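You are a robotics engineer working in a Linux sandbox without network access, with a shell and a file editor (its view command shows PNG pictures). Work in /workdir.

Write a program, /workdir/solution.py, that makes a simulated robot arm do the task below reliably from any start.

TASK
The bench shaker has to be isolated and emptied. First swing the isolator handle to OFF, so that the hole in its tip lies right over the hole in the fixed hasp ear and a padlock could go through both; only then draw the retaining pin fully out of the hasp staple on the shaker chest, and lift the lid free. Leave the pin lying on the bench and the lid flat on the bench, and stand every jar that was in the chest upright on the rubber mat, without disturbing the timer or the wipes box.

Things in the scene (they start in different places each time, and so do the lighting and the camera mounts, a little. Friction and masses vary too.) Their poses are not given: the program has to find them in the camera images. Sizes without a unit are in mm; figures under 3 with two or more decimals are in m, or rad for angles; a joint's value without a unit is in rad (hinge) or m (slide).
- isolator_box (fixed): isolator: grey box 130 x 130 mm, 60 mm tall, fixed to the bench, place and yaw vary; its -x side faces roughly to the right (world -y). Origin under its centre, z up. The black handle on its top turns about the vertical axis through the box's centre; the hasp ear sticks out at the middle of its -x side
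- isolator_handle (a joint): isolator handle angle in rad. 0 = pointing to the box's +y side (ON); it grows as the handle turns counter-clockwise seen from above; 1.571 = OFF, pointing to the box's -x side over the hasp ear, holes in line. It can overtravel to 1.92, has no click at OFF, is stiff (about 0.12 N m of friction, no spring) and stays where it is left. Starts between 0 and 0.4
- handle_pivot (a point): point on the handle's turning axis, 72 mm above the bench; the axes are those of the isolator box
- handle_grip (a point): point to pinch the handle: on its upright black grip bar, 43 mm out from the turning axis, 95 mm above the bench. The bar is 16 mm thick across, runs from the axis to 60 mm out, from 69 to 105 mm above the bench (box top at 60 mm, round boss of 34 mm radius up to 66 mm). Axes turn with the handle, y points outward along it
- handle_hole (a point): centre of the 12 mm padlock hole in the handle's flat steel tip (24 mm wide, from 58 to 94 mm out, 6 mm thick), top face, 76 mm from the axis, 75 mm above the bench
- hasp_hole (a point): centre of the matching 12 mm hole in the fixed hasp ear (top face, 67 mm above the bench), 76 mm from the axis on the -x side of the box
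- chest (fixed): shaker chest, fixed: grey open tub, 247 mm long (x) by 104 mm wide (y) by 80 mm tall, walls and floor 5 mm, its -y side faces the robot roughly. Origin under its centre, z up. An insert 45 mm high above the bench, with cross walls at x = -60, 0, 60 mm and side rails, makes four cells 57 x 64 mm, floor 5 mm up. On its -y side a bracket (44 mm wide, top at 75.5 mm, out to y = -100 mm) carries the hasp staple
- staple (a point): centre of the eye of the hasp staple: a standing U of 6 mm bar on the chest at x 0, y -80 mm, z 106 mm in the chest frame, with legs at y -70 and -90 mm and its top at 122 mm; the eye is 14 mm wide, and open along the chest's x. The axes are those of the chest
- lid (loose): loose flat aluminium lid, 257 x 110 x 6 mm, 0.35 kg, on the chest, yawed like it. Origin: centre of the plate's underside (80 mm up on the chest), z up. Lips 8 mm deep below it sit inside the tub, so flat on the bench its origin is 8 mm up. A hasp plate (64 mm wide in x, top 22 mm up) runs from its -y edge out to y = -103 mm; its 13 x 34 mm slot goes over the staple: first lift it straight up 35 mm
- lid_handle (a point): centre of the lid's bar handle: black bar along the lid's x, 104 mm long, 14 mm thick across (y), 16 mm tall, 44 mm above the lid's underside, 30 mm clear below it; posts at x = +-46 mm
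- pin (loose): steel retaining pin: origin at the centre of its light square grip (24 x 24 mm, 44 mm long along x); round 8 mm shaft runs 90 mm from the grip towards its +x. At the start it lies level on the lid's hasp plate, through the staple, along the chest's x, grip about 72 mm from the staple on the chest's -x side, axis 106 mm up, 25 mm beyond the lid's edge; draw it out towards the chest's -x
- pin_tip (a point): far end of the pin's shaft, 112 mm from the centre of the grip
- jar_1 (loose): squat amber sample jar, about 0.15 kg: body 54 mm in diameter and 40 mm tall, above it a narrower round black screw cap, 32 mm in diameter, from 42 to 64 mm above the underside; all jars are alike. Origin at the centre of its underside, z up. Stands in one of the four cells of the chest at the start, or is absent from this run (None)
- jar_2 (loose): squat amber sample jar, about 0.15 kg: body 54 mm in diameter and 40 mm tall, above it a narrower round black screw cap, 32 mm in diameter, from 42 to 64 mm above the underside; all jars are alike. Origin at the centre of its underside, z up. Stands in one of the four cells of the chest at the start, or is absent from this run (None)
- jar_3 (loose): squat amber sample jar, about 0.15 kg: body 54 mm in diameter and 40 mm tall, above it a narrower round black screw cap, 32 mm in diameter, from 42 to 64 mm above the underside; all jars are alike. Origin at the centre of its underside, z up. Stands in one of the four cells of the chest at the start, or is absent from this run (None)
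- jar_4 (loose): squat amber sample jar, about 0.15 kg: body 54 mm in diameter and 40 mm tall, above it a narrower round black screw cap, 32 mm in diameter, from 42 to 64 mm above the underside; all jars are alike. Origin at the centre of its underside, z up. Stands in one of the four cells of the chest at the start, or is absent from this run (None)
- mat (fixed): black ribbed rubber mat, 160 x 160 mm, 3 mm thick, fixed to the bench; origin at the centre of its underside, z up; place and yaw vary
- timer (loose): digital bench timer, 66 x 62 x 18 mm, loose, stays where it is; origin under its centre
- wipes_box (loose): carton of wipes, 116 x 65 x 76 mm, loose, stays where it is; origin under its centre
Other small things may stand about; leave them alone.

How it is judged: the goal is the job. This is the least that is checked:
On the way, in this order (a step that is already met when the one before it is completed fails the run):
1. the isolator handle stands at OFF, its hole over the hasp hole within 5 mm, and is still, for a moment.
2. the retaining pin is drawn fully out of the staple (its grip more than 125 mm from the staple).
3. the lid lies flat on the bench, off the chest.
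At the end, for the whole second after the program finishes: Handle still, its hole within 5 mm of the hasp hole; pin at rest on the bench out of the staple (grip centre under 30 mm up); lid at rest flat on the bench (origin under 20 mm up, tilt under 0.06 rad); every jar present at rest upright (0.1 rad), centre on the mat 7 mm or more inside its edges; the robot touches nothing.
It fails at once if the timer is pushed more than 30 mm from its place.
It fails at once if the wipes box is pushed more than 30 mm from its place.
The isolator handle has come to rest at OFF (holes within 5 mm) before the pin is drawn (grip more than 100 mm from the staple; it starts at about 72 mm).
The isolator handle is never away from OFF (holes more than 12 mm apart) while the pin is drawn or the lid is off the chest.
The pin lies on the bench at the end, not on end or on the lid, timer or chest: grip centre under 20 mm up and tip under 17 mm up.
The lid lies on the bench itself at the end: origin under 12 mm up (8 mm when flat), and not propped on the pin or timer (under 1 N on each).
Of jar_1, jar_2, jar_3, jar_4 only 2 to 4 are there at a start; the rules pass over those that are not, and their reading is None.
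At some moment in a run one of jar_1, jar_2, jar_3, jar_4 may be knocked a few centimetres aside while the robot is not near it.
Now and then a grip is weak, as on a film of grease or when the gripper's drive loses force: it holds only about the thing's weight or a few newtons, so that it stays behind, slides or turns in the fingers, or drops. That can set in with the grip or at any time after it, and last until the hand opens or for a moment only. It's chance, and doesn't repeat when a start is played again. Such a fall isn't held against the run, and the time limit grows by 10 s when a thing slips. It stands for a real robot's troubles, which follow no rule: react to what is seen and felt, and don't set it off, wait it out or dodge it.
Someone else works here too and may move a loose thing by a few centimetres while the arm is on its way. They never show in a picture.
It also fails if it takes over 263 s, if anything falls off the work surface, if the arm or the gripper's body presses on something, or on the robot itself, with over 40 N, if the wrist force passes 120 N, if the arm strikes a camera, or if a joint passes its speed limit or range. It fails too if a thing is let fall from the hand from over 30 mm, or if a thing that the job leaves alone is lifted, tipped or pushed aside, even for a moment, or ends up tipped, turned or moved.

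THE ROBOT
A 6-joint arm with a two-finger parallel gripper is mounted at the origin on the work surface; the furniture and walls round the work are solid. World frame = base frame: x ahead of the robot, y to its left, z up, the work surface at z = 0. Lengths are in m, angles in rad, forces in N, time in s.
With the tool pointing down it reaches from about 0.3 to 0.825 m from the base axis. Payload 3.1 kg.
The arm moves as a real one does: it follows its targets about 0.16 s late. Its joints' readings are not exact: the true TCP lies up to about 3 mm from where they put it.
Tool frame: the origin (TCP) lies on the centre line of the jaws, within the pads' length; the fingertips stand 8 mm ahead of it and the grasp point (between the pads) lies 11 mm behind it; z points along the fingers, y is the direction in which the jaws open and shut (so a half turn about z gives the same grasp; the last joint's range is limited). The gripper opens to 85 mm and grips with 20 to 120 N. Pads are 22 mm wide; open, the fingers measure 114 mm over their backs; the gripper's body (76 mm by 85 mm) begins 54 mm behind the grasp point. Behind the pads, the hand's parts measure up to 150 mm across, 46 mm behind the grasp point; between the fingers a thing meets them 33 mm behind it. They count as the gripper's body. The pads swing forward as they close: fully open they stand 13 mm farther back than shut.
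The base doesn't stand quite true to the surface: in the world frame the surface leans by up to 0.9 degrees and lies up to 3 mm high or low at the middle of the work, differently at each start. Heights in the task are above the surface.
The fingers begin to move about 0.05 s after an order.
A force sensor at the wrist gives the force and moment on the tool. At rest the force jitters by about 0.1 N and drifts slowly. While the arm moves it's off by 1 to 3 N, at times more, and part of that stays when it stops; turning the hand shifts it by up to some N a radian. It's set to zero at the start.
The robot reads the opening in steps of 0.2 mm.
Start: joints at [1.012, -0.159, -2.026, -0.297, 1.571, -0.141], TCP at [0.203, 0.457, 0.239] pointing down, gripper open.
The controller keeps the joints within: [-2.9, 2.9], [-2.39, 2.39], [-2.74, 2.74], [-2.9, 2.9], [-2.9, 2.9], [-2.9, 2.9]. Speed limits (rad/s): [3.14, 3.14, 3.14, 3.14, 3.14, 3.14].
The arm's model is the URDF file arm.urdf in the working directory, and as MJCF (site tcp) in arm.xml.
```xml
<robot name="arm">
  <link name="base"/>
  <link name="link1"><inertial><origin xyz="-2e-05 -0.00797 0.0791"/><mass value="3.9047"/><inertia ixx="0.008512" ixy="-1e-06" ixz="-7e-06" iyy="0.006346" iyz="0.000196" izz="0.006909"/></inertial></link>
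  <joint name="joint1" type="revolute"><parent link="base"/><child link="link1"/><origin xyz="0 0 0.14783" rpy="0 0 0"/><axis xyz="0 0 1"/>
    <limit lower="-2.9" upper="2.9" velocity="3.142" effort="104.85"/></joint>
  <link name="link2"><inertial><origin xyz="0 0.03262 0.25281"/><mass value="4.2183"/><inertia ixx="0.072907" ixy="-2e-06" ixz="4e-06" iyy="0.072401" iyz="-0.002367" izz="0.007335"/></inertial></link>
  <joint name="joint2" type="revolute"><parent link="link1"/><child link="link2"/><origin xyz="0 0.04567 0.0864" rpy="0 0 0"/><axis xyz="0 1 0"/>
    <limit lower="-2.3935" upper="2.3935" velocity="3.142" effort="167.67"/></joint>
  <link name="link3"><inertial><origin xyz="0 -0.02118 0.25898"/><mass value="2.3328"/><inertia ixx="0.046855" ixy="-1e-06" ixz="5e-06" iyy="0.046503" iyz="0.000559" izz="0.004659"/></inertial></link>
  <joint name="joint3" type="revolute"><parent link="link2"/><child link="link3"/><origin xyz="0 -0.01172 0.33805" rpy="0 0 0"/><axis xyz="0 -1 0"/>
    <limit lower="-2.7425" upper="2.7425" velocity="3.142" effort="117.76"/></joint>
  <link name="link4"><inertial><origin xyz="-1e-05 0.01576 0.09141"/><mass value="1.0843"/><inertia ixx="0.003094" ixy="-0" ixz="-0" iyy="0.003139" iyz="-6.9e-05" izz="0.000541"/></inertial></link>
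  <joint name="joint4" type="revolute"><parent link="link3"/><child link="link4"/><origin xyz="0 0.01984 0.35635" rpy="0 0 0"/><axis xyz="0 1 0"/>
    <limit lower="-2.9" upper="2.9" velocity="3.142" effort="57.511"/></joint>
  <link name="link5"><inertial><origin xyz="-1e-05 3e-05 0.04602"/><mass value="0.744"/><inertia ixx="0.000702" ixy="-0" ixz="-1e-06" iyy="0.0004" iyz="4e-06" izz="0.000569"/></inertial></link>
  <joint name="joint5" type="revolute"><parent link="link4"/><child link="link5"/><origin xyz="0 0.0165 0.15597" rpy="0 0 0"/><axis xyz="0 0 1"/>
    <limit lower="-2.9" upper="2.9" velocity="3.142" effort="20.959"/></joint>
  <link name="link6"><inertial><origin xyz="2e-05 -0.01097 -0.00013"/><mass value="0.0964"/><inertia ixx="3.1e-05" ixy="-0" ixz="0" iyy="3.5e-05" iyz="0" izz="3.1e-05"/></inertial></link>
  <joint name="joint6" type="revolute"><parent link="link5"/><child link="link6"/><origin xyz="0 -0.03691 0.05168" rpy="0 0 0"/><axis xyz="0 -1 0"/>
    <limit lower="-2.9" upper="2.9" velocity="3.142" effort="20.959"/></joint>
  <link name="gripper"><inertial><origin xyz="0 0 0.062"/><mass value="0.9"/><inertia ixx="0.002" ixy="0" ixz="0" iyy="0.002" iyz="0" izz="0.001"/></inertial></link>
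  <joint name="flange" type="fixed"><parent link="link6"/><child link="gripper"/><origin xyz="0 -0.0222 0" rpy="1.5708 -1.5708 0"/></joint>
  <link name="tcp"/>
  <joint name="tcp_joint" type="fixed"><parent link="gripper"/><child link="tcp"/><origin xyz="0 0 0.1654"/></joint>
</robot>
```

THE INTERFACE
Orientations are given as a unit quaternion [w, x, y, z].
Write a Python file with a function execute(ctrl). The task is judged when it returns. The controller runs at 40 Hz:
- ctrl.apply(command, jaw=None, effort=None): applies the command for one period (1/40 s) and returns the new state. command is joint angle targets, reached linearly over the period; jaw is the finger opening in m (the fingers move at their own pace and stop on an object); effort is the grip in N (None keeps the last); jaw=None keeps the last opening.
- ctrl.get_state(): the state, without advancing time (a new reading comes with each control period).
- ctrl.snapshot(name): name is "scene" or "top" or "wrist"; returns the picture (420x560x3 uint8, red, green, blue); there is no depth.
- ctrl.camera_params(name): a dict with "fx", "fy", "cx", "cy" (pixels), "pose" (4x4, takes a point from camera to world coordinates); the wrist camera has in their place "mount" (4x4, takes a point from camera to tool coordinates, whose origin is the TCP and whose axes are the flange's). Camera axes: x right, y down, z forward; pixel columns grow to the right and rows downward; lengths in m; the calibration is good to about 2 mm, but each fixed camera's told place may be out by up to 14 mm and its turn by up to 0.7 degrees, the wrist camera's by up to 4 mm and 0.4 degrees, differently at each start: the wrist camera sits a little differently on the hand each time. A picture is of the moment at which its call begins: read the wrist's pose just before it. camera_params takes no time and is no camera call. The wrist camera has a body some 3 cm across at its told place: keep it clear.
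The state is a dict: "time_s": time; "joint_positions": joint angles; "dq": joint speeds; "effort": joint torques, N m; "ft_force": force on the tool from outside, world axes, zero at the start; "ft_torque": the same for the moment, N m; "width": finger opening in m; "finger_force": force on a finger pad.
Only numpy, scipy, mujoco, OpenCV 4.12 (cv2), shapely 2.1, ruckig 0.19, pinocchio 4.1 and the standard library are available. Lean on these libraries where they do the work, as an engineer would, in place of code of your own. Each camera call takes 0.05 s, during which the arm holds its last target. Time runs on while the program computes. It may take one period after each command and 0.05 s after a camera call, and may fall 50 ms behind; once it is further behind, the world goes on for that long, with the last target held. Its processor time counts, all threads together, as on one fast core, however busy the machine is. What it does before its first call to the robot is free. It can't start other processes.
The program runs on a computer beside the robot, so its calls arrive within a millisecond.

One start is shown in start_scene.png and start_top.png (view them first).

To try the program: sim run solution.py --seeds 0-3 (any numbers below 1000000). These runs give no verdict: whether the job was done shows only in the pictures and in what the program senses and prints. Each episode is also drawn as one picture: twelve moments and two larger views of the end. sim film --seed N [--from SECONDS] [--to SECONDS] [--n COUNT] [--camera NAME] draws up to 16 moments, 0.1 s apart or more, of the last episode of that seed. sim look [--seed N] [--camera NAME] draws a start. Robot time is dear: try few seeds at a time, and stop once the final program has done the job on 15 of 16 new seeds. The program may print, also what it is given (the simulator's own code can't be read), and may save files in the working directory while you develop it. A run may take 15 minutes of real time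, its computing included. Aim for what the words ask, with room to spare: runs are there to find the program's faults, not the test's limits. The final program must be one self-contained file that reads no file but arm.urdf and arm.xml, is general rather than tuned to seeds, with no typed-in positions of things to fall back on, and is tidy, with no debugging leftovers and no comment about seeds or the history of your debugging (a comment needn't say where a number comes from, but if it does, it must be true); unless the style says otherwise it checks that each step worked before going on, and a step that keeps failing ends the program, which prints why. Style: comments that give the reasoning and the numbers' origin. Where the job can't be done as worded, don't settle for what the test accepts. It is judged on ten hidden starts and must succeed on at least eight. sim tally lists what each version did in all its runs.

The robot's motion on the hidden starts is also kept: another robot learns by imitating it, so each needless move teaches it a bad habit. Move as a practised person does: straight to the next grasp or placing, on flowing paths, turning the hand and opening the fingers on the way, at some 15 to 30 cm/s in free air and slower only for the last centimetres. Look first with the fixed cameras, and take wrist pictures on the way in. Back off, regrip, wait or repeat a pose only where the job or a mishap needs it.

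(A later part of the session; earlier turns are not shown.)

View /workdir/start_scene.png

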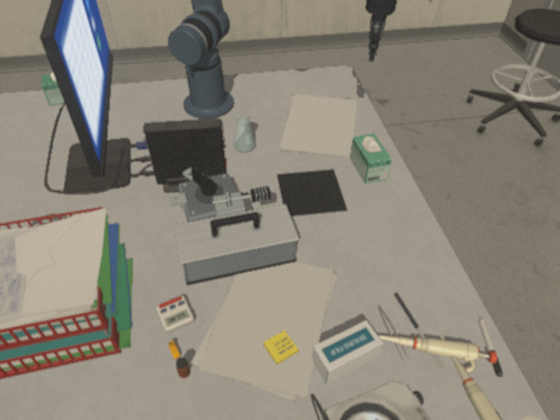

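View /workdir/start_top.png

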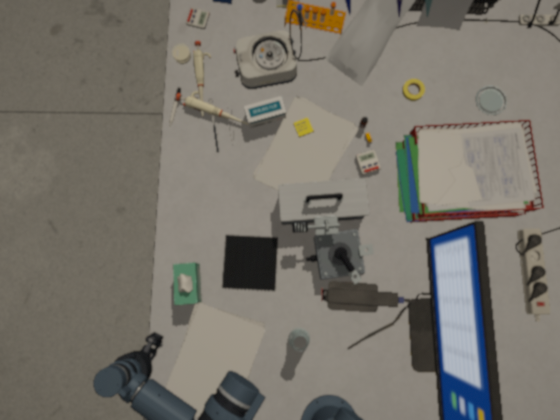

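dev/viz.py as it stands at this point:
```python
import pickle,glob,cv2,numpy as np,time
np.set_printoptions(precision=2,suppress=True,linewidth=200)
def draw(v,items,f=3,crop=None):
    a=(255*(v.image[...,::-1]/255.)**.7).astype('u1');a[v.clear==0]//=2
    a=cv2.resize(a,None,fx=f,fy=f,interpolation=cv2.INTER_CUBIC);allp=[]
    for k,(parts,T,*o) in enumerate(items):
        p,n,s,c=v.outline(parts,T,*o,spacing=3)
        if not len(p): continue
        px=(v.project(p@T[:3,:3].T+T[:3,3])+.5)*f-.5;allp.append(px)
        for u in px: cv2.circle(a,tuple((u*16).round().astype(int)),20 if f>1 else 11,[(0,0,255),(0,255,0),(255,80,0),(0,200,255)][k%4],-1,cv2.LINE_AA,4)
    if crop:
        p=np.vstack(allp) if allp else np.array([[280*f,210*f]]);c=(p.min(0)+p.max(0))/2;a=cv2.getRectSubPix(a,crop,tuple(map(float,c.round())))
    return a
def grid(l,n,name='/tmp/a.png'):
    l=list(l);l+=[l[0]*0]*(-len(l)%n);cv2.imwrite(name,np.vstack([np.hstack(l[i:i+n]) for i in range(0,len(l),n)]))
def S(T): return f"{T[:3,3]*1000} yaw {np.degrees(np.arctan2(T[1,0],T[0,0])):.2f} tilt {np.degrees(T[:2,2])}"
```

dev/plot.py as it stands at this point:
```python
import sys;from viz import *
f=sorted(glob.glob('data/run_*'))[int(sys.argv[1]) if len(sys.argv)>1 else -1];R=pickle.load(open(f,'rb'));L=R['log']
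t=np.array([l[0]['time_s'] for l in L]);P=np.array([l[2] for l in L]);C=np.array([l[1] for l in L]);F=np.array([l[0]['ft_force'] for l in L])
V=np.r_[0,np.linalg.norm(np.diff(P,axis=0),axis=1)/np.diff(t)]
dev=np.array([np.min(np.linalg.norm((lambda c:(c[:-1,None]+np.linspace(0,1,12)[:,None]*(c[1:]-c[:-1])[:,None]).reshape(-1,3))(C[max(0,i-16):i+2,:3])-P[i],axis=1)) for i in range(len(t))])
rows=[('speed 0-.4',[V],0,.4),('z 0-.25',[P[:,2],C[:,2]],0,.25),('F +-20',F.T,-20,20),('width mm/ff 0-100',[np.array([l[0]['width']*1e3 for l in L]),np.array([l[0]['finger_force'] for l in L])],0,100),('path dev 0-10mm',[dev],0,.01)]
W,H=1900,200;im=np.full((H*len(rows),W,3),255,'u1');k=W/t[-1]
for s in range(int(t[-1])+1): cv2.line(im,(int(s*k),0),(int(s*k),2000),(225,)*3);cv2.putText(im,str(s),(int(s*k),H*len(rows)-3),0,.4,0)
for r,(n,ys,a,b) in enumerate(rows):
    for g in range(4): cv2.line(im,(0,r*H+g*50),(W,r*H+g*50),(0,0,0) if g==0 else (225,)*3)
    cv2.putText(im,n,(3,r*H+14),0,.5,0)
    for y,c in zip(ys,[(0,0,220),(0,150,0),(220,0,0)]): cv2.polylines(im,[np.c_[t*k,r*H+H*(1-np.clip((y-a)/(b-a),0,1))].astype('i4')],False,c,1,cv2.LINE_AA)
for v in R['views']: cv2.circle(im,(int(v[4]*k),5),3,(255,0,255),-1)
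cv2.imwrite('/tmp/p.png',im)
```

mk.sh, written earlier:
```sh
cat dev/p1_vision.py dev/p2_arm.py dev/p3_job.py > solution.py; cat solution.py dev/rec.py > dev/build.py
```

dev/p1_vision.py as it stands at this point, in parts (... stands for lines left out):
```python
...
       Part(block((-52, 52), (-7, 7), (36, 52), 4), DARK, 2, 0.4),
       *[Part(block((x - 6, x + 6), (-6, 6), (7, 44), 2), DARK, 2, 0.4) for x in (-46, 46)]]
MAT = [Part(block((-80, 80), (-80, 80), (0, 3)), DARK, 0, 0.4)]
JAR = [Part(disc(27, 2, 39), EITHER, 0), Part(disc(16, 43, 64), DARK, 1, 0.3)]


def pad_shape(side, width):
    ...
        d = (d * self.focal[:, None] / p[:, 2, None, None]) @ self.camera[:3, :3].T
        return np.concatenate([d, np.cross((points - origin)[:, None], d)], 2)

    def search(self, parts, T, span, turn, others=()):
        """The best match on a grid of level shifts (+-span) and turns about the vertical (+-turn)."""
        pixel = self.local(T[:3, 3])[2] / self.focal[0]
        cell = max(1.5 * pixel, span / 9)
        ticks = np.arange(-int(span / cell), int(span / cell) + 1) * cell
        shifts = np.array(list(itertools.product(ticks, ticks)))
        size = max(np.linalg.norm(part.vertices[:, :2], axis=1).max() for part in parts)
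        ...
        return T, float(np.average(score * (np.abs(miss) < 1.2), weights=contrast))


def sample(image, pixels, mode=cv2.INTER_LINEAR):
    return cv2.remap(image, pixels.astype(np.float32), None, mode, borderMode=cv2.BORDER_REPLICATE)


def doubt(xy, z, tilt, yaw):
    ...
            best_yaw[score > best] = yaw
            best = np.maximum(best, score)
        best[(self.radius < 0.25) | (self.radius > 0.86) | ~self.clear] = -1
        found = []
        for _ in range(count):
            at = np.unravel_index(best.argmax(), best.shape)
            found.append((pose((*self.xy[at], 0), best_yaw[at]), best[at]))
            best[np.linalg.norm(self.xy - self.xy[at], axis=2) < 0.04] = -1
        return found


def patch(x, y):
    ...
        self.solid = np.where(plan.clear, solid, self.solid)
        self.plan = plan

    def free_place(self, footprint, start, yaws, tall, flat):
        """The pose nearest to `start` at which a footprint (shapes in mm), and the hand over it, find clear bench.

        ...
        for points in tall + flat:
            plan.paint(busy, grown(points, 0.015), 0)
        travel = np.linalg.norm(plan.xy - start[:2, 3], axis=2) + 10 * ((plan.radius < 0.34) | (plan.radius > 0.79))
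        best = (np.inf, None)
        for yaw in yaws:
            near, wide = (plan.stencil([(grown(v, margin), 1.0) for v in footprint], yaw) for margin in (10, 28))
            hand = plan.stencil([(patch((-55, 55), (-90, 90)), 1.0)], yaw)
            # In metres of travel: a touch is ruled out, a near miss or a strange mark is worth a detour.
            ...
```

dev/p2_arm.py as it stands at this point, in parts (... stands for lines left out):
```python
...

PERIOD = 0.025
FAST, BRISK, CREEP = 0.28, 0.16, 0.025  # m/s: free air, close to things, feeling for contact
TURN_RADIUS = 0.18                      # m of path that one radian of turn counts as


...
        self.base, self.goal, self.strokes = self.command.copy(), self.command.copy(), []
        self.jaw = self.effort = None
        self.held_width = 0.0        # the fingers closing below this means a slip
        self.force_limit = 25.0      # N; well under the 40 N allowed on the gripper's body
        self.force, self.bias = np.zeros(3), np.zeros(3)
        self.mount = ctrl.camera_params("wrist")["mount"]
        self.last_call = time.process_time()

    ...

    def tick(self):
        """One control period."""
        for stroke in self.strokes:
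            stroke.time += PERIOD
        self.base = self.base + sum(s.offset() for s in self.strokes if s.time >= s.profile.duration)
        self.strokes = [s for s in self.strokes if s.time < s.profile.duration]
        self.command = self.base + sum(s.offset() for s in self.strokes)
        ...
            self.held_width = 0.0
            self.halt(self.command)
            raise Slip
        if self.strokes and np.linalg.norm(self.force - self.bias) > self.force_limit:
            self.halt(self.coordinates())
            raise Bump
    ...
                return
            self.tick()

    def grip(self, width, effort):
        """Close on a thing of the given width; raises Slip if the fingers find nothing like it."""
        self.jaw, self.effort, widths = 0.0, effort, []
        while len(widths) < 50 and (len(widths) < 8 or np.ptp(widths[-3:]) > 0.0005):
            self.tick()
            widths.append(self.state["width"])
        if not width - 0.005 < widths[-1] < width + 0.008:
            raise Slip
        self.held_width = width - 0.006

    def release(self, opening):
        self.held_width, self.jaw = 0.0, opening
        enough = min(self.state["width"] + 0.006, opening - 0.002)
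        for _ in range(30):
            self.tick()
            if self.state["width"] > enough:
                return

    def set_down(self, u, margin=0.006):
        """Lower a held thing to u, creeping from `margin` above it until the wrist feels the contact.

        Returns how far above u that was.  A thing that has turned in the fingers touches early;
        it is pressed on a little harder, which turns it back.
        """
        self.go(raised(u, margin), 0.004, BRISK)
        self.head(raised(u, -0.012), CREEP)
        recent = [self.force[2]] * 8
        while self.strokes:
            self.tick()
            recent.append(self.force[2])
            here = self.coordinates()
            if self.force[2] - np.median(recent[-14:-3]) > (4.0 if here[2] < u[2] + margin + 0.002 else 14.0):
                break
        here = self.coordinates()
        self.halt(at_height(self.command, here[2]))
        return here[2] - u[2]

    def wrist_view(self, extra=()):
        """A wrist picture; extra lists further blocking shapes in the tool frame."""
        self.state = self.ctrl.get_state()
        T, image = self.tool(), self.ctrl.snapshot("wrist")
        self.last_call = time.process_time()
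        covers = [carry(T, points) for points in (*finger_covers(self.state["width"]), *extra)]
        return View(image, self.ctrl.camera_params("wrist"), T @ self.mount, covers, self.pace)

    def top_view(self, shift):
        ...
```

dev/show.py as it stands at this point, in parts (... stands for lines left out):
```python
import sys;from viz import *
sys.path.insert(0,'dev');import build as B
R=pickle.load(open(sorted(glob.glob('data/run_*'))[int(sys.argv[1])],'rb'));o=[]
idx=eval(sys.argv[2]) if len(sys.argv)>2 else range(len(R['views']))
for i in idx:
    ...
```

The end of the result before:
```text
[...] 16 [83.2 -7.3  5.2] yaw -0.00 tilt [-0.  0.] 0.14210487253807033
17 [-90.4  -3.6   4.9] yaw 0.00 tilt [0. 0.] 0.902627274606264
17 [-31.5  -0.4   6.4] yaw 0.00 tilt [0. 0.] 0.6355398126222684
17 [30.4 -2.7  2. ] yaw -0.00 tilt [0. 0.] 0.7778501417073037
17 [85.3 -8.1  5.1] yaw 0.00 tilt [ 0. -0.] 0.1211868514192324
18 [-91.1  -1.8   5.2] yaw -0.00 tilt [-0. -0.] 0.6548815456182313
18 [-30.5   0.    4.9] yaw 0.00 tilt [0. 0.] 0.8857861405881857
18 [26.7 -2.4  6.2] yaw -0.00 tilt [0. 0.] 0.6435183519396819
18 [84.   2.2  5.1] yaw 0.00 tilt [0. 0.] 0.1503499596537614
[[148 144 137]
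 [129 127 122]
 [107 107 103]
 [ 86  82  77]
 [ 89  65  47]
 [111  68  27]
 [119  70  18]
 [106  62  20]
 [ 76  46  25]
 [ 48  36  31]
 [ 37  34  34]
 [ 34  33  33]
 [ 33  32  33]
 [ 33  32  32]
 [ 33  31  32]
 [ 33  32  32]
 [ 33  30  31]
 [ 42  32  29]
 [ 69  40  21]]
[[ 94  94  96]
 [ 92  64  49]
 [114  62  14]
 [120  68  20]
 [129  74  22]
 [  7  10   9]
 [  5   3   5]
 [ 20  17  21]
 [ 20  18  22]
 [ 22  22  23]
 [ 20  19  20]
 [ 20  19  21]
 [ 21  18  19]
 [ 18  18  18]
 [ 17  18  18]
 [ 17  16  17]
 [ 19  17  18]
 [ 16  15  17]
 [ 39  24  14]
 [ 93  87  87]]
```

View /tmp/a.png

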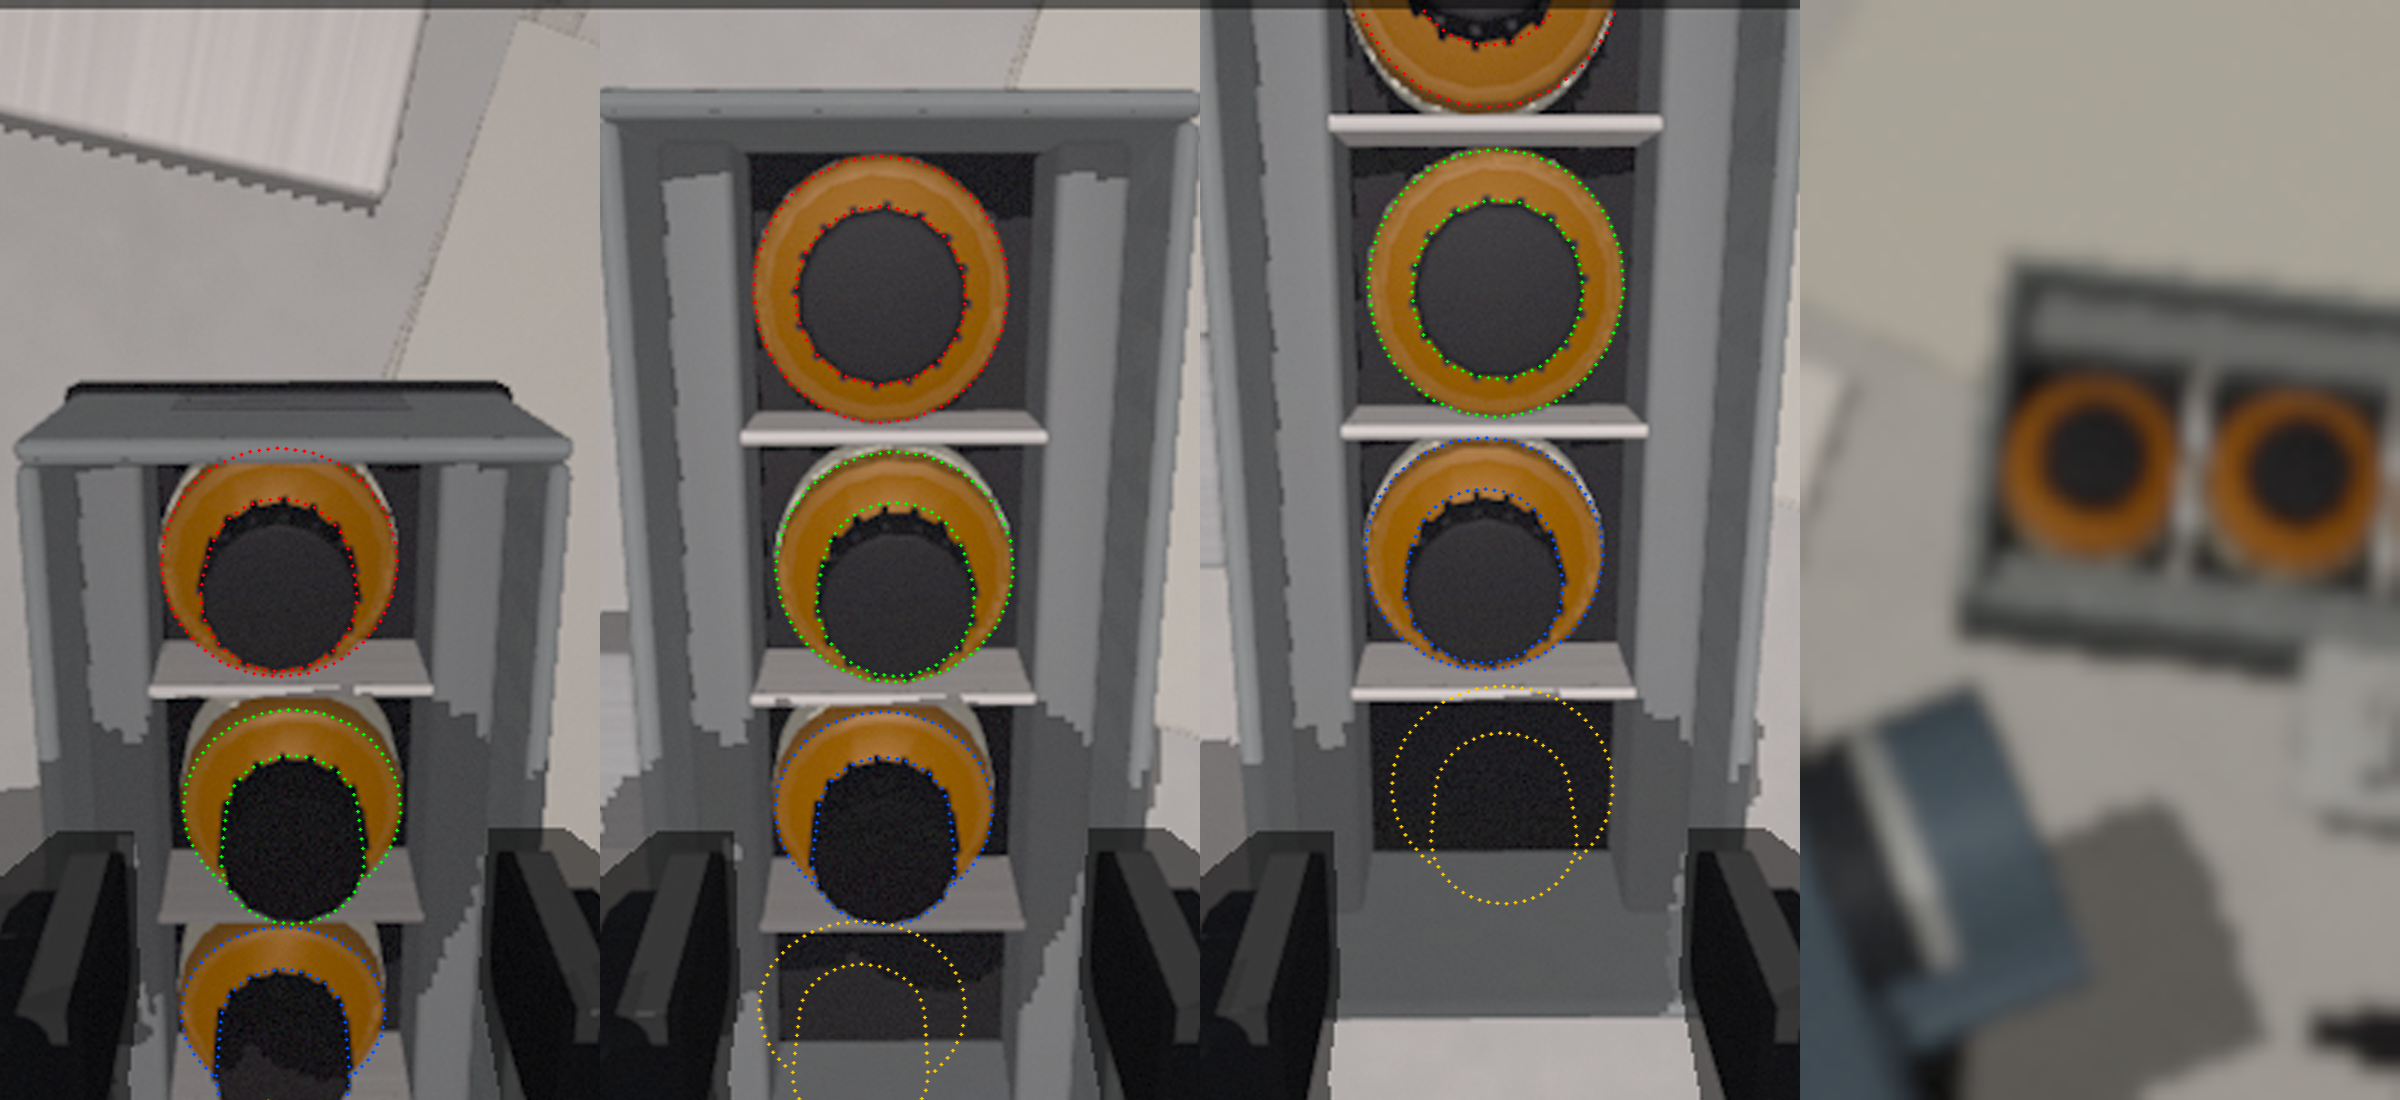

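```bash
cd /workdir; python - <<'E'
s=open('dev/p1_vision.py').read()
s=s.replace('''JAR = [Part(disc(27, 2, 39), EITHER, 0), Part(disc(16, 43, 64), DARK, 1, 0.3)]
''','''CAP = Part(disc(16.2, 44, 64), DARK, 1, 0.4)
JAR = [Part(np.vstack([disc(27, 34), disc(25.5, 38)]), EITHER, 0), CAP]  # the shoulder, above the label
FALLEN_JAR = [Part(np.vstack([disc(27, 2, 34), disc(25.5, 38)]), EITHER, 1), CAP]
''')
s=s.replace('''

def sample(image''','''
    def track(self, parts, T, shift, turn, sigma, others=()):
        """Search about T, coarsely and then finely, and fit."""
        if shift > 0.015:
            T = self.search(parts, T, shift, turn, others)
            shift, turn = shift / 4, turn / 4
        return self.fit(parts, self.search(parts, T, shift, turn, others), sigma, others)

    def amber_share(self, points):
        """How much of the visible ones among some world points is of the jars' colour."""
        seen = self.sees(points)
        return float(amber(sample(self.colour, self.project(points)[None]))[0, seen].mean()) if seen.any() else 0.0


def amber(colour):
    """The jars' glass reads about (120, 68, 20); the ratios hold in shadow and under tinted light."""
    red, green, blue = np.moveaxis(colour, -1, 0)
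    return (red > 1.7 * blue + 6) & (green < 0.78 * red) & (green > 0.35 * red) & (green > 1.3 * blue)


def sample(image''')
s=s.replace("def search(self, parts, T, span, turn, others=()):","def search(self, parts, T, shift, turn, others=()):").replace("(+-span)","(+-shift)").replace("span / 9","shift / 9").replace("int(span / cell)","int(shift / cell)")
s=s.replace('''        found = []
        for _ in range(count):
            at = np.unravel_index(best.argmax(), best.shape)
            found.append((pose((*self.xy[at], 0), best_yaw[at]), best[at]))
            best[np.linalg.norm(self.xy - self.xy[at], axis=2) < 0.04] = -1
        return found
''','''        return [(pose((*self.xy[at], 0), best_yaw[at]), best[at]) for at in self.peaks(best, count)]

    def peaks(self, score, count):
        """Indices of the highest scores that lie 45 mm or more apart."""
        score, found = score.copy(), []
        for _ in range(count):
            found.append(np.unravel_index(score.argmax(), score.shape))
            score[np.linalg.norm(self.xy - self.xy[found[-1]], axis=2) < 0.045] = -1
        return found

    def amber_rings(self):
        """Places (x, y) that have amber around them, as a jar's shoulder has around its cap."""
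        ring = self.stencil([(disc(26, 0), 1.0), (disc(15, 0), 0.0)], 0)
        score = self.filtered((amber(self.colour) & self.clear).astype(np.float32), ring / ring.sum())
        score[self.radius > 0.83] = 0
        return [(self.xy[at], score[at]) for at in self.peaks(score, 6) if score[at] > 0.12]
''')
s=s.replace('''            near, wide = (plan.stencil([(grown(v, margin), 1.0) for v in footprint], yaw) for margin in (10, 28))''','''            near, wide = (plan.stencil([(grown(v, margin), 1.0) for v in footprint], yaw) for margin in (10, 28))''')
s=s.replace("def free_place(self, footprint, start, yaws, tall, flat):","def free_place(self, footprint, start, yaws, tall, flat):")
s=s.replace('''        best = (np.inf, None)
        for yaw in yaws:
            near,''','''        travel += 0.25 * (self.to_edge < 0.0)
        best = (np.inf, None)
        for yaw in yaws:
            near,''') if False else s
open('dev/p1_vision.py','w').write(s)

s=open('dev/p2_arm.py').read()
s=s.replace('''        self.force_limit = 25.0      # N; well under the 40 N allowed on the gripper's body
        self.force, self.bias = np.zeros(3), np.zeros(3)
''','''        self.yielding = False        # give way to force, while holding something that is guided
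        self.force = np.zeros(3)
''')
s=s.replace("np.linalg.norm(self.force - self.bias) > self.force_limit","np.linalg.norm(self.force) > BUMP_FORCE")
s=s.replace("TURN_RADIUS = 0.18 ","BUMP_FORCE = 28.0                       # N; under the 40 N allowed on the gripper's body\nTURN_RADIUS = 0.18 ")
s=s.replace('''        for stroke in self.strokes:
            stroke.time += PERIOD
''','''        if self.yielding:
            # The arm is some 15 N/mm stiff and 0.16 s late: 0.2 mm/s per N settles without ringing.
            # Forces under 2 N are within the sensor's error.
            give = np.r_[0.0002 * PERIOD * (self.force - np.clip(self.force, -2, 2)), 0, 0, 0]
            self.base, self.goal = self.base + give, self.goal + give
        for stroke in self.strokes:
            stroke.time += PERIOD
''')
a=s.index("    def grip(");b=s.index("    def wrist_view")
s=s[:a]+'''    def grip(self, width, effort):
        """Close on a thing of the given width; raises Slip if the fingers find nothing like it."""
        for _ in range(2):
            self.jaw, self.effort, widths = 0.0, effort, []
            while len(widths) < 50 and (len(widths) < 7 or np.ptp(widths[-3:]) > 0.0005):
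                self.tick()
                widths.append(self.state["width"])
            if not width - 0.005 < widths[-1] < width + 0.008:
                break
            if self.state["finger_force"] > 0.4 * effort:
                self.held_width = width - 0.006
                return
            self.release(width + 0.012)  # the pads feel slack: take hold afresh
        raise Slip

    def release(self, opening):
        self.held_width, self.jaw, self.yielding = 0.0, opening, False
        enough = min(self.state["width"] + 0.006, opening - 0.002)
        for _ in range(30):
            self.tick()
            if self.state["width"] > enough:
                return

    def feel_down(self, floor, expected):
        """Creep down, at most to z = floor, until the wrist feels the held thing touch.

        A thing that has turned in the fingers touches above the expected height; there it is pressed
        on a little harder, which turns it back.
        """
        self.head(at_height(self.goal, floor), CREEP)
        recent = [self.force[2]] * 8
        while self.strokes:
            self.tick()
            recent.append(self.force[2])
            z = self.tool()[2, 3]
            if self.force[2] - np.median(recent[-24:-3]) > (4.0 if z < expected else 12.0):
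                self.halt(at_height(self.command, z))

    def set_down(self, u):
        """Lower a held thing to about u; the bench's height is known to a few mm."""
        self.go(raised(u, 0.006), 0.005, BRISK)
        self.feel_down(u[2] - 0.015, u[2] + 0.007)

'''+s[b:]
open('dev/p2_arm.py','w').write(s)
E
cat > dev/p3_job.py <<'E'
# ---------------------------------------------------------------- the job

ATTEMPTS = 4
SEEN = 0.45                  # share of an outline that must be found; bare background gives under 0.3
OFF = np.pi / 2
OFF_TOLERANCE = 1.6 * DEG    # 2.1 mm between the holes, 76 mm out; 5 mm is allowed
HOVER = 0.18                 # TCP height for crossing the chest, whose lid handle stands 132 mm high
PIN_IN_CHEST = pose((-0.072, -0.080, 0.106))
LID_ON_CHEST = pose((0, 0, 0.080))
CELLS = [pose((x, 0, 0.005)) for x in (-0.09, -0.03, 0.03, 0.09)]
SLOTS = np.array([(-34, -34), (-34, 34), (34, -34), (34, 34)]) * MM  # on the mat: 14 mm between jars
JAR_OPENING = 0.050          # 9 mm spare on either side of a cap, 7 mm to either wall of the chest
CAP_GRIP = (0, 0, 0.053)     # fingertips 5 mm above the jar's shoulder

# Outlines seen from above (mm).
PIN_PRINT = [patch((-22, 22), (-12, 12)), patch((22, 112), (-4, 4))]
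LID_PRINT = [patch((-129, 129), (-55, 55)), patch((-32, 32), (-103, -55))]
CHEST_PRINT = [patch((-126, 126), (-54, 54)), patch((-24, 24), (-100, -54))]
BOX_PRINT = [patch((-65, 65), (-65, 65)), patch((-98, 95), (-16, 16))]
MAT_PRINT = [patch((-80, 80), (-80, 80))]
JAR_PRINT = [disc(27, 0)]


def prints(shapes, T):
    return [carry(T, shape * MM) for shape in shapes]


def area(outlines):
    return shapely.union_all([shapely.multipoints(points[:, :2]).convex_hull for points in outlines])


def distance(A, B):
    return np.linalg.norm(A[:2, 3] - B[:2, 3])


def level(T, z):
    return pose((*T[:2, 3], z), yaw_of(T))


class Job:
    def __init__(self, ctrl):
        self.arm = Arm(ctrl)
        self.clutter = Clutter()
        self.shift = np.zeros(3)   # correction of the top camera's place
        self.heights = []          # points measured on the bench's surface
        self.mat = self.box = self.handle = self.chest = self.pin = self.lid = None
        self.placed = []           # jars that stand well on the mat
        self.waiting = []          # jars that have yet to be put there

    def run(self):
        self.survey()
        self.isolate()
        self.remove_pin()
        self.remove_lid()
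        self.empty_chest()

    # ---- shared skills

    def bench(self, xy):
        """Height of the bench: a plane through the measured points, held near level where they say little."""
        points = np.array(self.heights)
        rows = np.vstack([np.c_[np.ones(len(points)), points[:, :2] - xy], [(0, 0.15, 0), (0, 0, 0.15)]])
        return np.linalg.lstsq(rows, np.r_[points[:, 2], 0, 0], rcond=None)[0][0]

    def on_bench(self, T, height):
        return level(T, self.bench(T[:2, 3]) + height)

    def top_view(self):
        return self.arm.top_view(self.shift)

    def hand_at(self, T, point):
        """Tool coordinates for pinching a thing at `point` across its y, leaning with it if it is tipped."""
        xyz = carry(T, point)
        lean = lean_of(T[:3, 2]) if tilt_of(T) > 6 * DEG else np.zeros(2)
        lean *= min(1.0, 30 * DEG / max(np.linalg.norm(lean), 1e-9))
        yaw = yaw_of(nudged(T, (0, 0, 0, *-lean, 0)))
        # Of the two equal grasps, the nearer one that keeps the last joint well inside its range.
        azimuth = np.arctan2(xyz[1], xyz[0])
        near = np.clip(self.arm.goal[3], azimuth - 40 * DEG, azimuth + 40 * DEG)
        return np.r_[xyz, near + wrap(yaw - near, np.pi), lean]

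    def cross(self, u, z, left=0.025):
        """Head for the place at height z above u; the rise from where the hand is comes first."""
        arm = self.arm
        if arm.goal[2] < z - 0.02:
            arm.head(at_height(arm.goal, z))
        while arm.strokes and arm.command[2] < min(z, arm.goal[2]) - 0.03:
            arm.tick()
        arm.go(at_height(u, z), left)

    def reach(self, T, point, refine, opening, hover=HOVER):
        """Fly to a thing and down round it, correcting the aim by a wrist picture on the way down.

        refine(view, T) gives its pose and the quality of the fit.  Returns None if it isn't there.
        """
        arm = self.arm
        arm.jaw = opening
        for _ in range(3):
            u = self.hand_at(T, point)
            z = max(hover, u[2] + 0.06)
            self.cross(u, z, 0.02)
            # A leaning hand comes in along its own axis for the last 30 mm.
            slant = np.r_[-0.03 * tool_pose(u)[:2, 2], 0, 0, 0, 0]
            arm.go(u + slant, z - u[2] - 0.012, BRISK)
            seen, quality = refine(arm.wrist_view(), T)
            if quality > SEEN and span(self.hand_at(seen, point) - u) < 0.012:
                u = self.hand_at(seen, point)
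                if slant.any():
                    arm.go(u + slant, 0.035, BRISK)
                arm.head(u, BRISK)
                arm.arrive()
                return seen
            arm.halt(arm.command)
            if quality <= SEEN:
                break
            T = seen
        return None

    def rise_and_look(self, z=HOVER, left=0.05):
        """Start straight up to z and take a wrist picture on the way."""
        arm = self.arm
        if np.any(arm.goal[4:]):
            arm.go(arm.goal - np.r_[0.04 * tool_pose(arm.goal)[:3, 2], 0, 0, 0], 0.01, BRISK)
        arm.go(np.r_[arm.goal[:2], max(z, arm.goal[2]), arm.goal[3], 0, 0], left)
        return arm.wrist_view()

    def recover(self, opening):
        """After a slip or a bump: put down what is still held, and get clear."""
        arm = self.arm
        arm.yielding = False
        try:
            if arm.held_width:
                arm.arrive()
                arm.feel_down(self.bench(arm.goal[:2]) + 0.01, np.inf)
        except (Slip, Bump):
            pass
        arm.release(opening)

    def overlook(self, xy):
        """A wrist picture from rest, from high enough to take in the surroundings of a place."""
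        arm = self.arm
        yaw = arm.goal[3]
        self.rise_and_look(0.23, 0.04)
        xy = np.asarray(xy) * min(1.0, 0.72 / np.linalg.norm(xy))
        arm.head(np.r_[xy, 0.23, yaw, 0, 0])
        arm.arrive(0.004)
        return arm.wrist_view()

    def free_place(self, footprint, start, turns, flat=(), tall=()):
        """A free place on the bench for what is in the hand, turned by one of `turns` (degrees)."""
        azimuth = np.arctan2(self.arm.goal[1], self.arm.goal[0])
        turns = [t * DEG for t in turns if t == 0 or abs(self.arm.goal[3] + t * DEG - azimuth) < 130 * DEG]
        tall = [*tall, *prints(CHEST_PRINT, self.chest), *prints(BOX_PRINT, self.box)]
        flat = [*flat, *prints(MAT_PRINT, self.mat)]
        return self.clutter.free_place(footprint, start, yaw_of(start) + np.array(turns), tall, flat)

    def hand_for(self, T, place, point):
        """Tool coordinates that bring a thing, pinched at `point` when it was at T, level to `place`."""
        return np.r_[carry(place, point), self.arm.goal[3] + wrap(yaw_of(place) - yaw_of(T)), 0, 0]

    # ---- first look

    def survey(self):
        """Find the things in the top picture while setting off, and sharpen that with the wrist camera."""
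        arm = self.arm
        pads = arm.ctrl.snapshot("wrist"), arm.ctrl.camera_params("wrist"), arm.state["width"]
        top = self.top_view()
        # The isolator's -x side faces about world -y, and the handle starts up to 0.4 rad past ON.
        self.handle, score = Plan(top, 0.08, 0.005).match(BOX_DRAWING, np.arange(70, 131, 15) * DEG)[0]
        if score < 0.6:
            raise Failure("the isolator is not in the top picture")
        arm.head(self.over_handle())
        arm.jaw = 0.044
        mount, quality = calibrate_mount(*pads, arm.pace)
        if quality > 0.7:
            arm.mount = mount
        mat, mat_score = Plan(top, 0.0, 0.005).match(MAT_DRAWING, np.arange(-45, 45, 10) * DEG)[0]
        # The chest's -y side faces about the robot.
        lid, lid_score = Plan(top, 0.125, 0.005).match(LID_DRAWING, np.arange(-114, -65, 8) * DEG)[0]
        if min(mat_score, lid_score) < 0.6:
            raise Failure("the mat or the lid is not in the top picture")
        mat, _ = top.fit(MAT, mat, doubt(10, 0, 0, 10), reaches=(4, 2))
        lid, _ = top.fit(LID, lid @ LID_ON_CHEST, doubt(5, 0, 0, 10), reaches=(2, 2))

        # The mat passes under the wrist camera on the way; where it really is corrects the top camera.
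        while arm.strokes and arm.command[1] > mat[1, 3] - 0.03:
            arm.tick()
        self.mat, quality = arm.wrist_view().track(MAT, mat, 0.045, 4 * DEG, doubt(10, 4, 0.3, 3))
        if quality < SEEN:
            raise Failure("the wrist camera does not find the mat")
        self.shift[:2] = self.mat[:2, 3] - mat[:2, 3]
        self.heights.append(self.mat[:3, 3])
        self.handle = pose(self.shift) @ self.handle
        self.chest = level(pose(self.shift) @ lid, 0)
        top.camera = pose(self.shift) @ top.camera
        self.clutter.update(top, self.mat)

    # ---- the isolator

    def on_handle(self, handle, out=0.030, z=0.094):
        """Tool coordinates on the grip bar, the camera towards the pivot.

        Pinching 30 mm out keeps the hand inside the circle of the handle's own tip all the way round,
        clear of whatever stands beside the box.
        """
        return np.r_[carry(handle, (0, out, z)), wrap(yaw_of(handle) - np.pi / 2), 0, 0]

    def over_handle(self):
        """Above the pivot, and above the computer beside the isolator (190 mm tall in wrist pictures)."""
        return self.on_handle(self.handle, 0.005, 0.235)

    def read_isolator(self, view, angle, spread):
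        """Update the box and the handle, which is within `spread` of `angle`; returns the turn left to OFF."""
        box, box_quality = view.fit(BOX, self.box, doubt(3, 3, 0.3, 2), [(HANDLE, self.box @ pose(yaw=angle))], (5, 3, 2))
        handle, quality = view.track(HANDLE, box @ pose(yaw=angle), 0, spread, doubt(0.3, 0.3, 0, 10))
        if min(box_quality, quality) < 0.4:
            raise Failure("the wrist camera cannot make out the isolator and its handle")
        self.box, self.handle = box, handle
        return wrap(yaw_of(box) + OFF - yaw_of(handle))

    def isolate(self):
        arm = self.arm
        arm.go(self.over_handle(), 0.06)
        view = arm.wrist_view()
        self.box = view.search(BOX, pose(self.handle[:3, 3], OFF), 0.02, 20 * DEG)
        self.box, _ = view.fit(BOX, self.box, doubt(10, 5, 0.3, 5), [(HANDLE, self.handle)])
        turn = self.read_isolator(view, 0.2, 0.3)
        arm.go(self.over_handle(), 0.02)
        arm.go(self.on_handle(self.handle), 0.08, BRISK)
        turn = self.read_isolator(arm.wrist_view(), OFF - turn, 0)
        self.heights.append(self.box[:3, 3])
        for _ in range(ATTEMPTS):
            start, handle = self.on_handle(self.handle), self.handle
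            swung = 0.0
            try:
                arm.head(start, BRISK)
                arm.arrive()
                arm.grip(0.016, 60)
                arm.yielding, swung = True, turn
                sweep = np.array([0, 0, 0, turn, 0, 0])
                arm.follow(lambda share: share * sweep + np.r_[self.on_handle(handle @ pose(yaw=share * turn))[:3] - start[:3], 0, 0, 0],
                           abs(turn) * TURN_RADIUS, 0.24)
                arm.arrive(0.001)
            except (Slip, Bump):
                arm.yielding = False
            top = self.top_view()
            arm.release(0.044)
            view = self.rise_and_look(0.17, 0.012)
            # The handle is somewhere between where it was and where it was sent.
            turn = self.read_isolator(view, OFF - turn + swung / 2, abs(swung) / 2 + 0.2)
            self.clutter.update(top, self.mat)
            if abs(turn) < OFF_TOLERANCE:
                return
            arm.go(self.on_handle(self.handle, z=0.15), 0.01, BRISK)
        raise Failure(f"the isolator handle stays {turn / DEG:.1f} degrees from OFF")

    # ---- the pin

    def refine_pin(self, view, T):
        if self.pin_in_staple(T):
            lid, quality = view.track(LID, self.lid, 0.012, 3 * DEG, doubt(8, 3, 0.3, 3), [(PIN, T)])
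            if quality > SEEN:
                self.lid, self.chest = lid, level(lid, lid[2, 3] - LID_ON_CHEST[2, 3])
        return view.track(PIN, T, 0.03, 4 * DEG, doubt(10, 3, 2, 4))

    def pin_in_staple(self, T):
        x, y, z = carry(np.linalg.inv(self.chest), T[:3, 3])
        return -0.135 < x < 0 and abs(y - PIN_IN_CHEST[1, 3]) < 0.03 and z > 0.06

    def pin_is_laid(self):
        grip, tip = carry(self.pin, [(0, 0, 0), (0.112, 0, 0)])
        floor = self.bench(grip[:2])
        on_mat = area(prints(PIN_PRINT, self.pin)).intersects(area(prints(MAT_PRINT, self.mat)))
        return grip[2] - floor < 0.020 and tip[2] - floor < 0.022 and not on_mat

    def find_pin(self, xy):
        """Look for the striped grip about a place: on the bench, at the staple, or anywhere in between."""
        view, best = self.overlook(xy), (None, SEEN)
        for height in (0.012, 0.06, 0.106):
            z = self.bench(xy) + height
            for T, _ in Plan(view, z + 0.012, 0.002, xy, 0.2).match(PIN_DRAWING, np.arange(0, 180, 15) * DEG, 2):
                for half_turn in (0, np.pi):
                    guess = level(T @ pose(yaw=half_turn), z)
                    found = view.track(PIN, guess, 0.008, 10 * DEG, doubt(10, 15, 6, 8))
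                    found = view.fit(PIN, found[0], doubt(10, 15, 6, 8))
                    best = max(best, found, key=lambda f: f[1])
        if best[0] is None:
            raise Failure("the pin is lost")
        return best[0]

    def remove_pin(self):
        arm = self.arm
        self.lid = self.on_bench(self.chest, LID_ON_CHEST[2, 3])
        self.pin = self.on_bench(self.chest, 0) @ PIN_IN_CHEST
        for _ in range(ATTEMPTS):
            try:
                # The fingertips stand 8 mm below the point: keep them off the bench.
                point = (0, 0, max(0.0, self.bench(self.pin[:2, 3]) + 0.014 - self.pin[2, 3]))
                pin = self.reach(self.pin, point, self.refine_pin, 0.046)
                if pin is not None:
                    self.pin = self.carry_pin(pin, point)
                    self.pin, quality = self.rise_and_look().track(PIN, self.pin, 0.02, 4 * DEG, doubt(10, 4, 3, 4))
                    if quality > SEEN and self.pin_is_laid():
                        return
            except (Slip, Bump):
                self.recover(0.046)
            self.pin = self.find_pin(arm.goal[:2])
            if self.pin_is_laid():
                return
        raise Failure("the pin could not be drawn and laid on the bench")

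    def carry_pin(self, pin, point):
        """Take the pin that lies between the fingers, draw it if need be, and lay it down; returns the place."""
        arm = self.arm
        arm.grip(0.024, 60)
        start = pin
        if self.pin_in_staple(pin):
            # With the grip 165 mm from the staple, the tip has also left the hasp plate, by 20 mm.
            draw = self.chest[:3, 0] * (-0.165 - carry(np.linalg.inv(self.chest), pin[:3, 3])[0])
            arm.head(arm.goal + np.r_[draw, 0, 0, 0], BRISK)
            start = pose(draw) @ pin
        else:
            arm.head(at_height(arm.goal, max(0.125, arm.goal[2] + 0.02)))
        # The lid needs the most room, so its place is chosen first and the pin keeps out of it.
        lid_place = self.free_place(LID_PRINT, self.lid, (0, -12, 12, -25, 25))
        place = self.free_place([*PIN_PRINT, patch((-12, 12), (-35, 35))], start, (0, -25, 25, -50, 50),
                                tall=prints(LID_PRINT, lid_place))
        place = self.on_bench(place, 0.012)
        arm.until(0.02)
        u = self.hand_for(pin, place, point)
        arm.go(at_height(u, max(arm.goal[2], 0.115)), 0.03)
        arm.set_down(u)
        arm.release(0.046)
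        return place

    # ---- the lid

    def refine_lid(self, view, T):
        return view.track(LID, T, 0.03, 4 * DEG, doubt(10, 4, 1.5, 4))

    def lid_is_laid(self):
        others = area([*prints(MAT_PRINT, self.mat), *prints(PIN_PRINT, self.pin), *prints(CHEST_PRINT[:1], self.chest)])
        return (self.lid[2, 3] - self.bench(self.lid[:2, 3]) < 0.008 + 0.005 and tilt_of(self.lid) < 4 * DEG
                and not area(prints(LID_PRINT, self.lid)).intersects(others))

    def find_lid(self, xy):
        """Look for the lid's bar about a place: on the bench, on the chest, or leaning from one to the other."""
        view, best = self.overlook(xy), (None, SEEN)
        yaws = yaw_of(self.lid) + np.arange(-60, 61, 10) * DEG
        for height, pitch in ((0.08, 0), (0.008, 0), (0.07, -15), (0.045, -20), (0.045, -35), (0.045, 20)):
            z = self.bench(xy) + height
            T, _ = Plan(view, z + 0.05, 0.004, xy, 0.25).match(LID_DRAWING, yaws)[0]
            T = level(T, z + 0.05)
            T = nudged(T, (0, 0, 0, *T[:3, 1] * pitch * DEG)) @ pose((0, 0, -0.05))
            found = view.track(LID, T, 0.015, 8 * DEG, doubt(15, 15, 8, 8))
            found = view.fit(LID, found[0], doubt(15, 15, 8, 8))
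            best = max(best, found, key=lambda f: f[1])
        if best[0] is None:
            raise Failure("the lid is lost")
        return best[0]

    def remove_lid(self):
        arm = self.arm
        point = (0, 0, 0.039)  # fingertips 5 mm below the bar
        for attempt in range(ATTEMPTS):
            try:
                lid = self.reach(self.lid, point, self.refine_lid, 0.046, HOVER + 0.01)
                if lid is not None:
                    if attempt == 0:
                        self.chest = level(lid, lid[2, 3] - LID_ON_CHEST[2, 3])
                        self.heights.append(self.chest[:3, 3])
                    self.lid = self.carry_lid(lid, point)
                    top = self.top_view()
                    self.lid, quality = self.refine_lid(self.rise_and_look(), self.lid)
                    if quality > SEEN and self.lid_is_laid():
                        self.waiting = self.jars_in_cells(top)
                        return
            except (Slip, Bump):
                self.recover(0.046)
            self.lid = self.find_lid(arm.goal[:2])
            if self.lid_is_laid():
                self.waiting = self.jars_in_cells(self.top_view())
                return
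        raise Failure("the lid could not be lifted off and laid on the bench")

    def carry_lid(self, lid, point):
        """Take the lid whose bar lies between the fingers and lay it on the bench; returns the place."""
        arm = self.arm
        top = self.top_view()
        arm.grip(0.014, 80)
        # 35 mm clears the staple; 55 mm still does if the bar slides down the pads.
        on_chest = area(prints(LID_PRINT, lid)).intersects(area(prints(CHEST_PRINT, self.chest)))
        arm.head(at_height(arm.goal, max(arm.goal[2] + 0.055, self.chest[2, 3] + 0.174 if on_chest else 0.12)), BRISK)
        self.clutter.update(top, self.mat)
        pin = top.search(PIN[1:2], self.pin, 0.05, 0)  # somebody may have moved it
        self.pin = pin if distance(pin, self.pin) > 0.012 and top.sees(self.pin[None, :3, 3])[0] else self.pin
        place = self.free_place(LID_PRINT, lid, (0, -12, 12, -25, 25), flat=prints(PIN_PRINT, self.pin))
        place = self.on_bench(place, 0.008)
        arm.until(0.01)
        u = self.hand_for(lid, place, point)
        arm.go(at_height(u, arm.goal[2]), 0.025)
        arm.set_down(u)
        arm.release(0.046)
        return place

    # ---- the jars

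    def jars_in_cells(self, view):
        """The cells that show amber, or that the arm hides; the wrist camera has the last word on each."""
        cells = [self.chest @ cell for cell in CELLS]
        rings = [carry(cell, disc(22, 40) * MM) for cell in cells]
        return [cell for cell, ring in zip(cells, rings) if view.amber_share(ring) > 0.25 or not view.sees(ring).all()]

    def refine_jar(self, view, T, shift=0.012):
        found, quality = view.track(JAR, T, shift, 0, doubt(10, 1.5, 3 if tilt_of(T) > 6 * DEG else 0, 0))
        return found, quality if view.amber_share(carry(found, disc(22, 40) * MM)) > 0.3 else 0.0

    def stands_well(self, jar):
        """Upright, with its base on the mat but for 4 mm at most."""
        return np.abs(carry(np.linalg.inv(self.mat), jar[:3, 3])[:2]).max() < 0.057 and tilt_of(jar) < 6 * DEG

    def check_mat(self, view, fresh=()):
        """Update the jars on and around the mat from a wrist picture; one may have been knocked aside."""
        z = self.mat[2, 3] + 0.003
        found = []
        for xy, _ in Plan(view, z + 0.04, 0.003, self.mat[:2, 3], 0.15).amber_rings():
            jar, quality = self.refine_jar(view, pose((*xy, z)))
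            if quality > SEEN and all(distance(jar, other) > 0.04 for other in found + self.waiting):
                found.append(jar)
        known = [*self.placed, *fresh]
        hidden = [jar for jar in known if view.sees(carry(jar, disc(22, 40) * MM)).mean() < 0.9
                  and all(distance(jar, other) > 0.045 for other in found)]
        jars = (found + hidden)[:max(len(known), len(found))]
        self.placed = [jar for jar in jars if self.stands_well(jar)]
        self.waiting += [jar for jar in jars if not self.stands_well(jar)]

    def free_slot(self):
        """The place on the mat for the next jar: the farthest free slot, shifted if a jar is in the way."""
        ticks = np.arange(-54, 55, 2) * MM
        grid = np.array(list(itertools.product(ticks, ticks)))
        world = carry(self.mat, np.c_[grid, np.full(len(grid), 0.003)])
        cost = np.linalg.norm(grid[:, None] - SLOTS, axis=2).min(1) - 0.1 * np.linalg.norm(world - self.chest[:3, 3], axis=1)
        room = np.full(len(grid), np.inf)
        for jar in self.placed + self.waiting:
            room = np.minimum(room, np.linalg.norm(world[:, :2] - jar[:2, 3], axis=1))
        cost += 10 * np.maximum(0.064 - room, 0)
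        return pose(world[cost.argmin()])

    def jaw_yaw(self, jar):
        """The jar's frame turned so that the fingers, across its y, have most room for the least turn."""
        if abs(carry(np.linalg.inv(self.chest), jar[:3, 3])[1]) < 0.03 and distance(jar, self.chest) < 0.12:
            yaws = [yaw_of(self.chest)]
        else:
            yaws = self.arm.goal[3] + np.array([0, -20, 20, -45, 45, -70, 70, 90]) * DEG
        around = area([*prints(CHEST_PRINT, self.chest), *prints(BOX_PRINT, self.box),
                       *[carry(other, disc(18, 0) * MM) for other in self.placed + self.waiting]])
        fingers = [patch((-12, 12), (25, 41)), patch((-12, 12), (-41, -25))]
        yaw = max(yaws, key=lambda y: min(area(prints(fingers, pose(jar[:3, 3], y))).distance(around), 0.007))
        return jar @ pose(yaw=yaw - yaw_of(jar))

    def carry_jar(self, jar):
        """Take the jar whose cap lies between the fingers and stand it on the mat."""
        arm = self.arm
        arm.grip(0.032, 50)
        slot = self.free_slot()
        # The jar's base goes 20 mm over the chest's wall, or over the staple if that is on the way.
        staple = shapely.points(carry(self.chest, (0, -0.08, 0))[:2])
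        past_staple = shapely.linestrings([jar[:2, 3], slot[:2, 3]]).distance(staple) < 0.06
        z = max(self.chest[2, 3] + (0.142 if past_staple else 0.1), jar[2, 3] + 0.03) + CAP_GRIP[2]
        arm.go(at_height(arm.goal, z), 0.018 + 0.03 * past_staple, 0.22)
        arm.head(np.r_[slot[:2, 3], z, arm.goal[3], 0, 0])
        if self.placed:
            arm.until(0.075)
            self.check_mat(arm.wrist_view([disc(30, 10, 56) * MM]))
            slot = self.free_slot()
        u = at_height(self.hand_at(self.jaw_yaw(slot), CAP_GRIP), slot[2, 3] + CAP_GRIP[2])
        arm.go(at_height(u, z), 0.015)
        arm.set_down(u)
        arm.release(0.046)
        self.check_mat(self.rise_and_look(0.165, 0.03), [slot])

    def empty_chest(self):
        while self.waiting:
            jar = self.waiting.pop(0)
            try:
                jar = self.reach(self.jaw_yaw(jar), CAP_GRIP, self.refine_jar, JAR_OPENING, 0.165)
                if jar is not None:
                    self.carry_jar(jar)
            except (Slip, Bump):
                self.recover(JAR_OPENING)
                self.overlook(self.arm.goal[:2])
            print(self.arm.state['time_s'],[S(np.linalg.inv(self.mat)@j)[:20] for j in self.placed],len(self.waiting))
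        self.arm.arrive()


def execute(ctrl):
    try:
        Job(ctrl).run()
    except Failure as reason:
        print("Stopped:", reason)
E
sh dev/mk.sh; cat > dev/fits.py <<'E'
import sys;from viz import *
R=pickle.load(open(sorted(glob.glob('data/run_*'))[int(sys.argv[1])],'rb'))
for i,n,T,q in R['fits']:
    if len(sys.argv)<3 or n in sys.argv[2:]: print(i,round(R['views'][i][4],1),n,S(T),round(q,2))
E
sim run dev/build.py --seeds 1; python dev/plot.py; python dev/show.py -1 'range(2,22)'; python dev/fits.py -1
```

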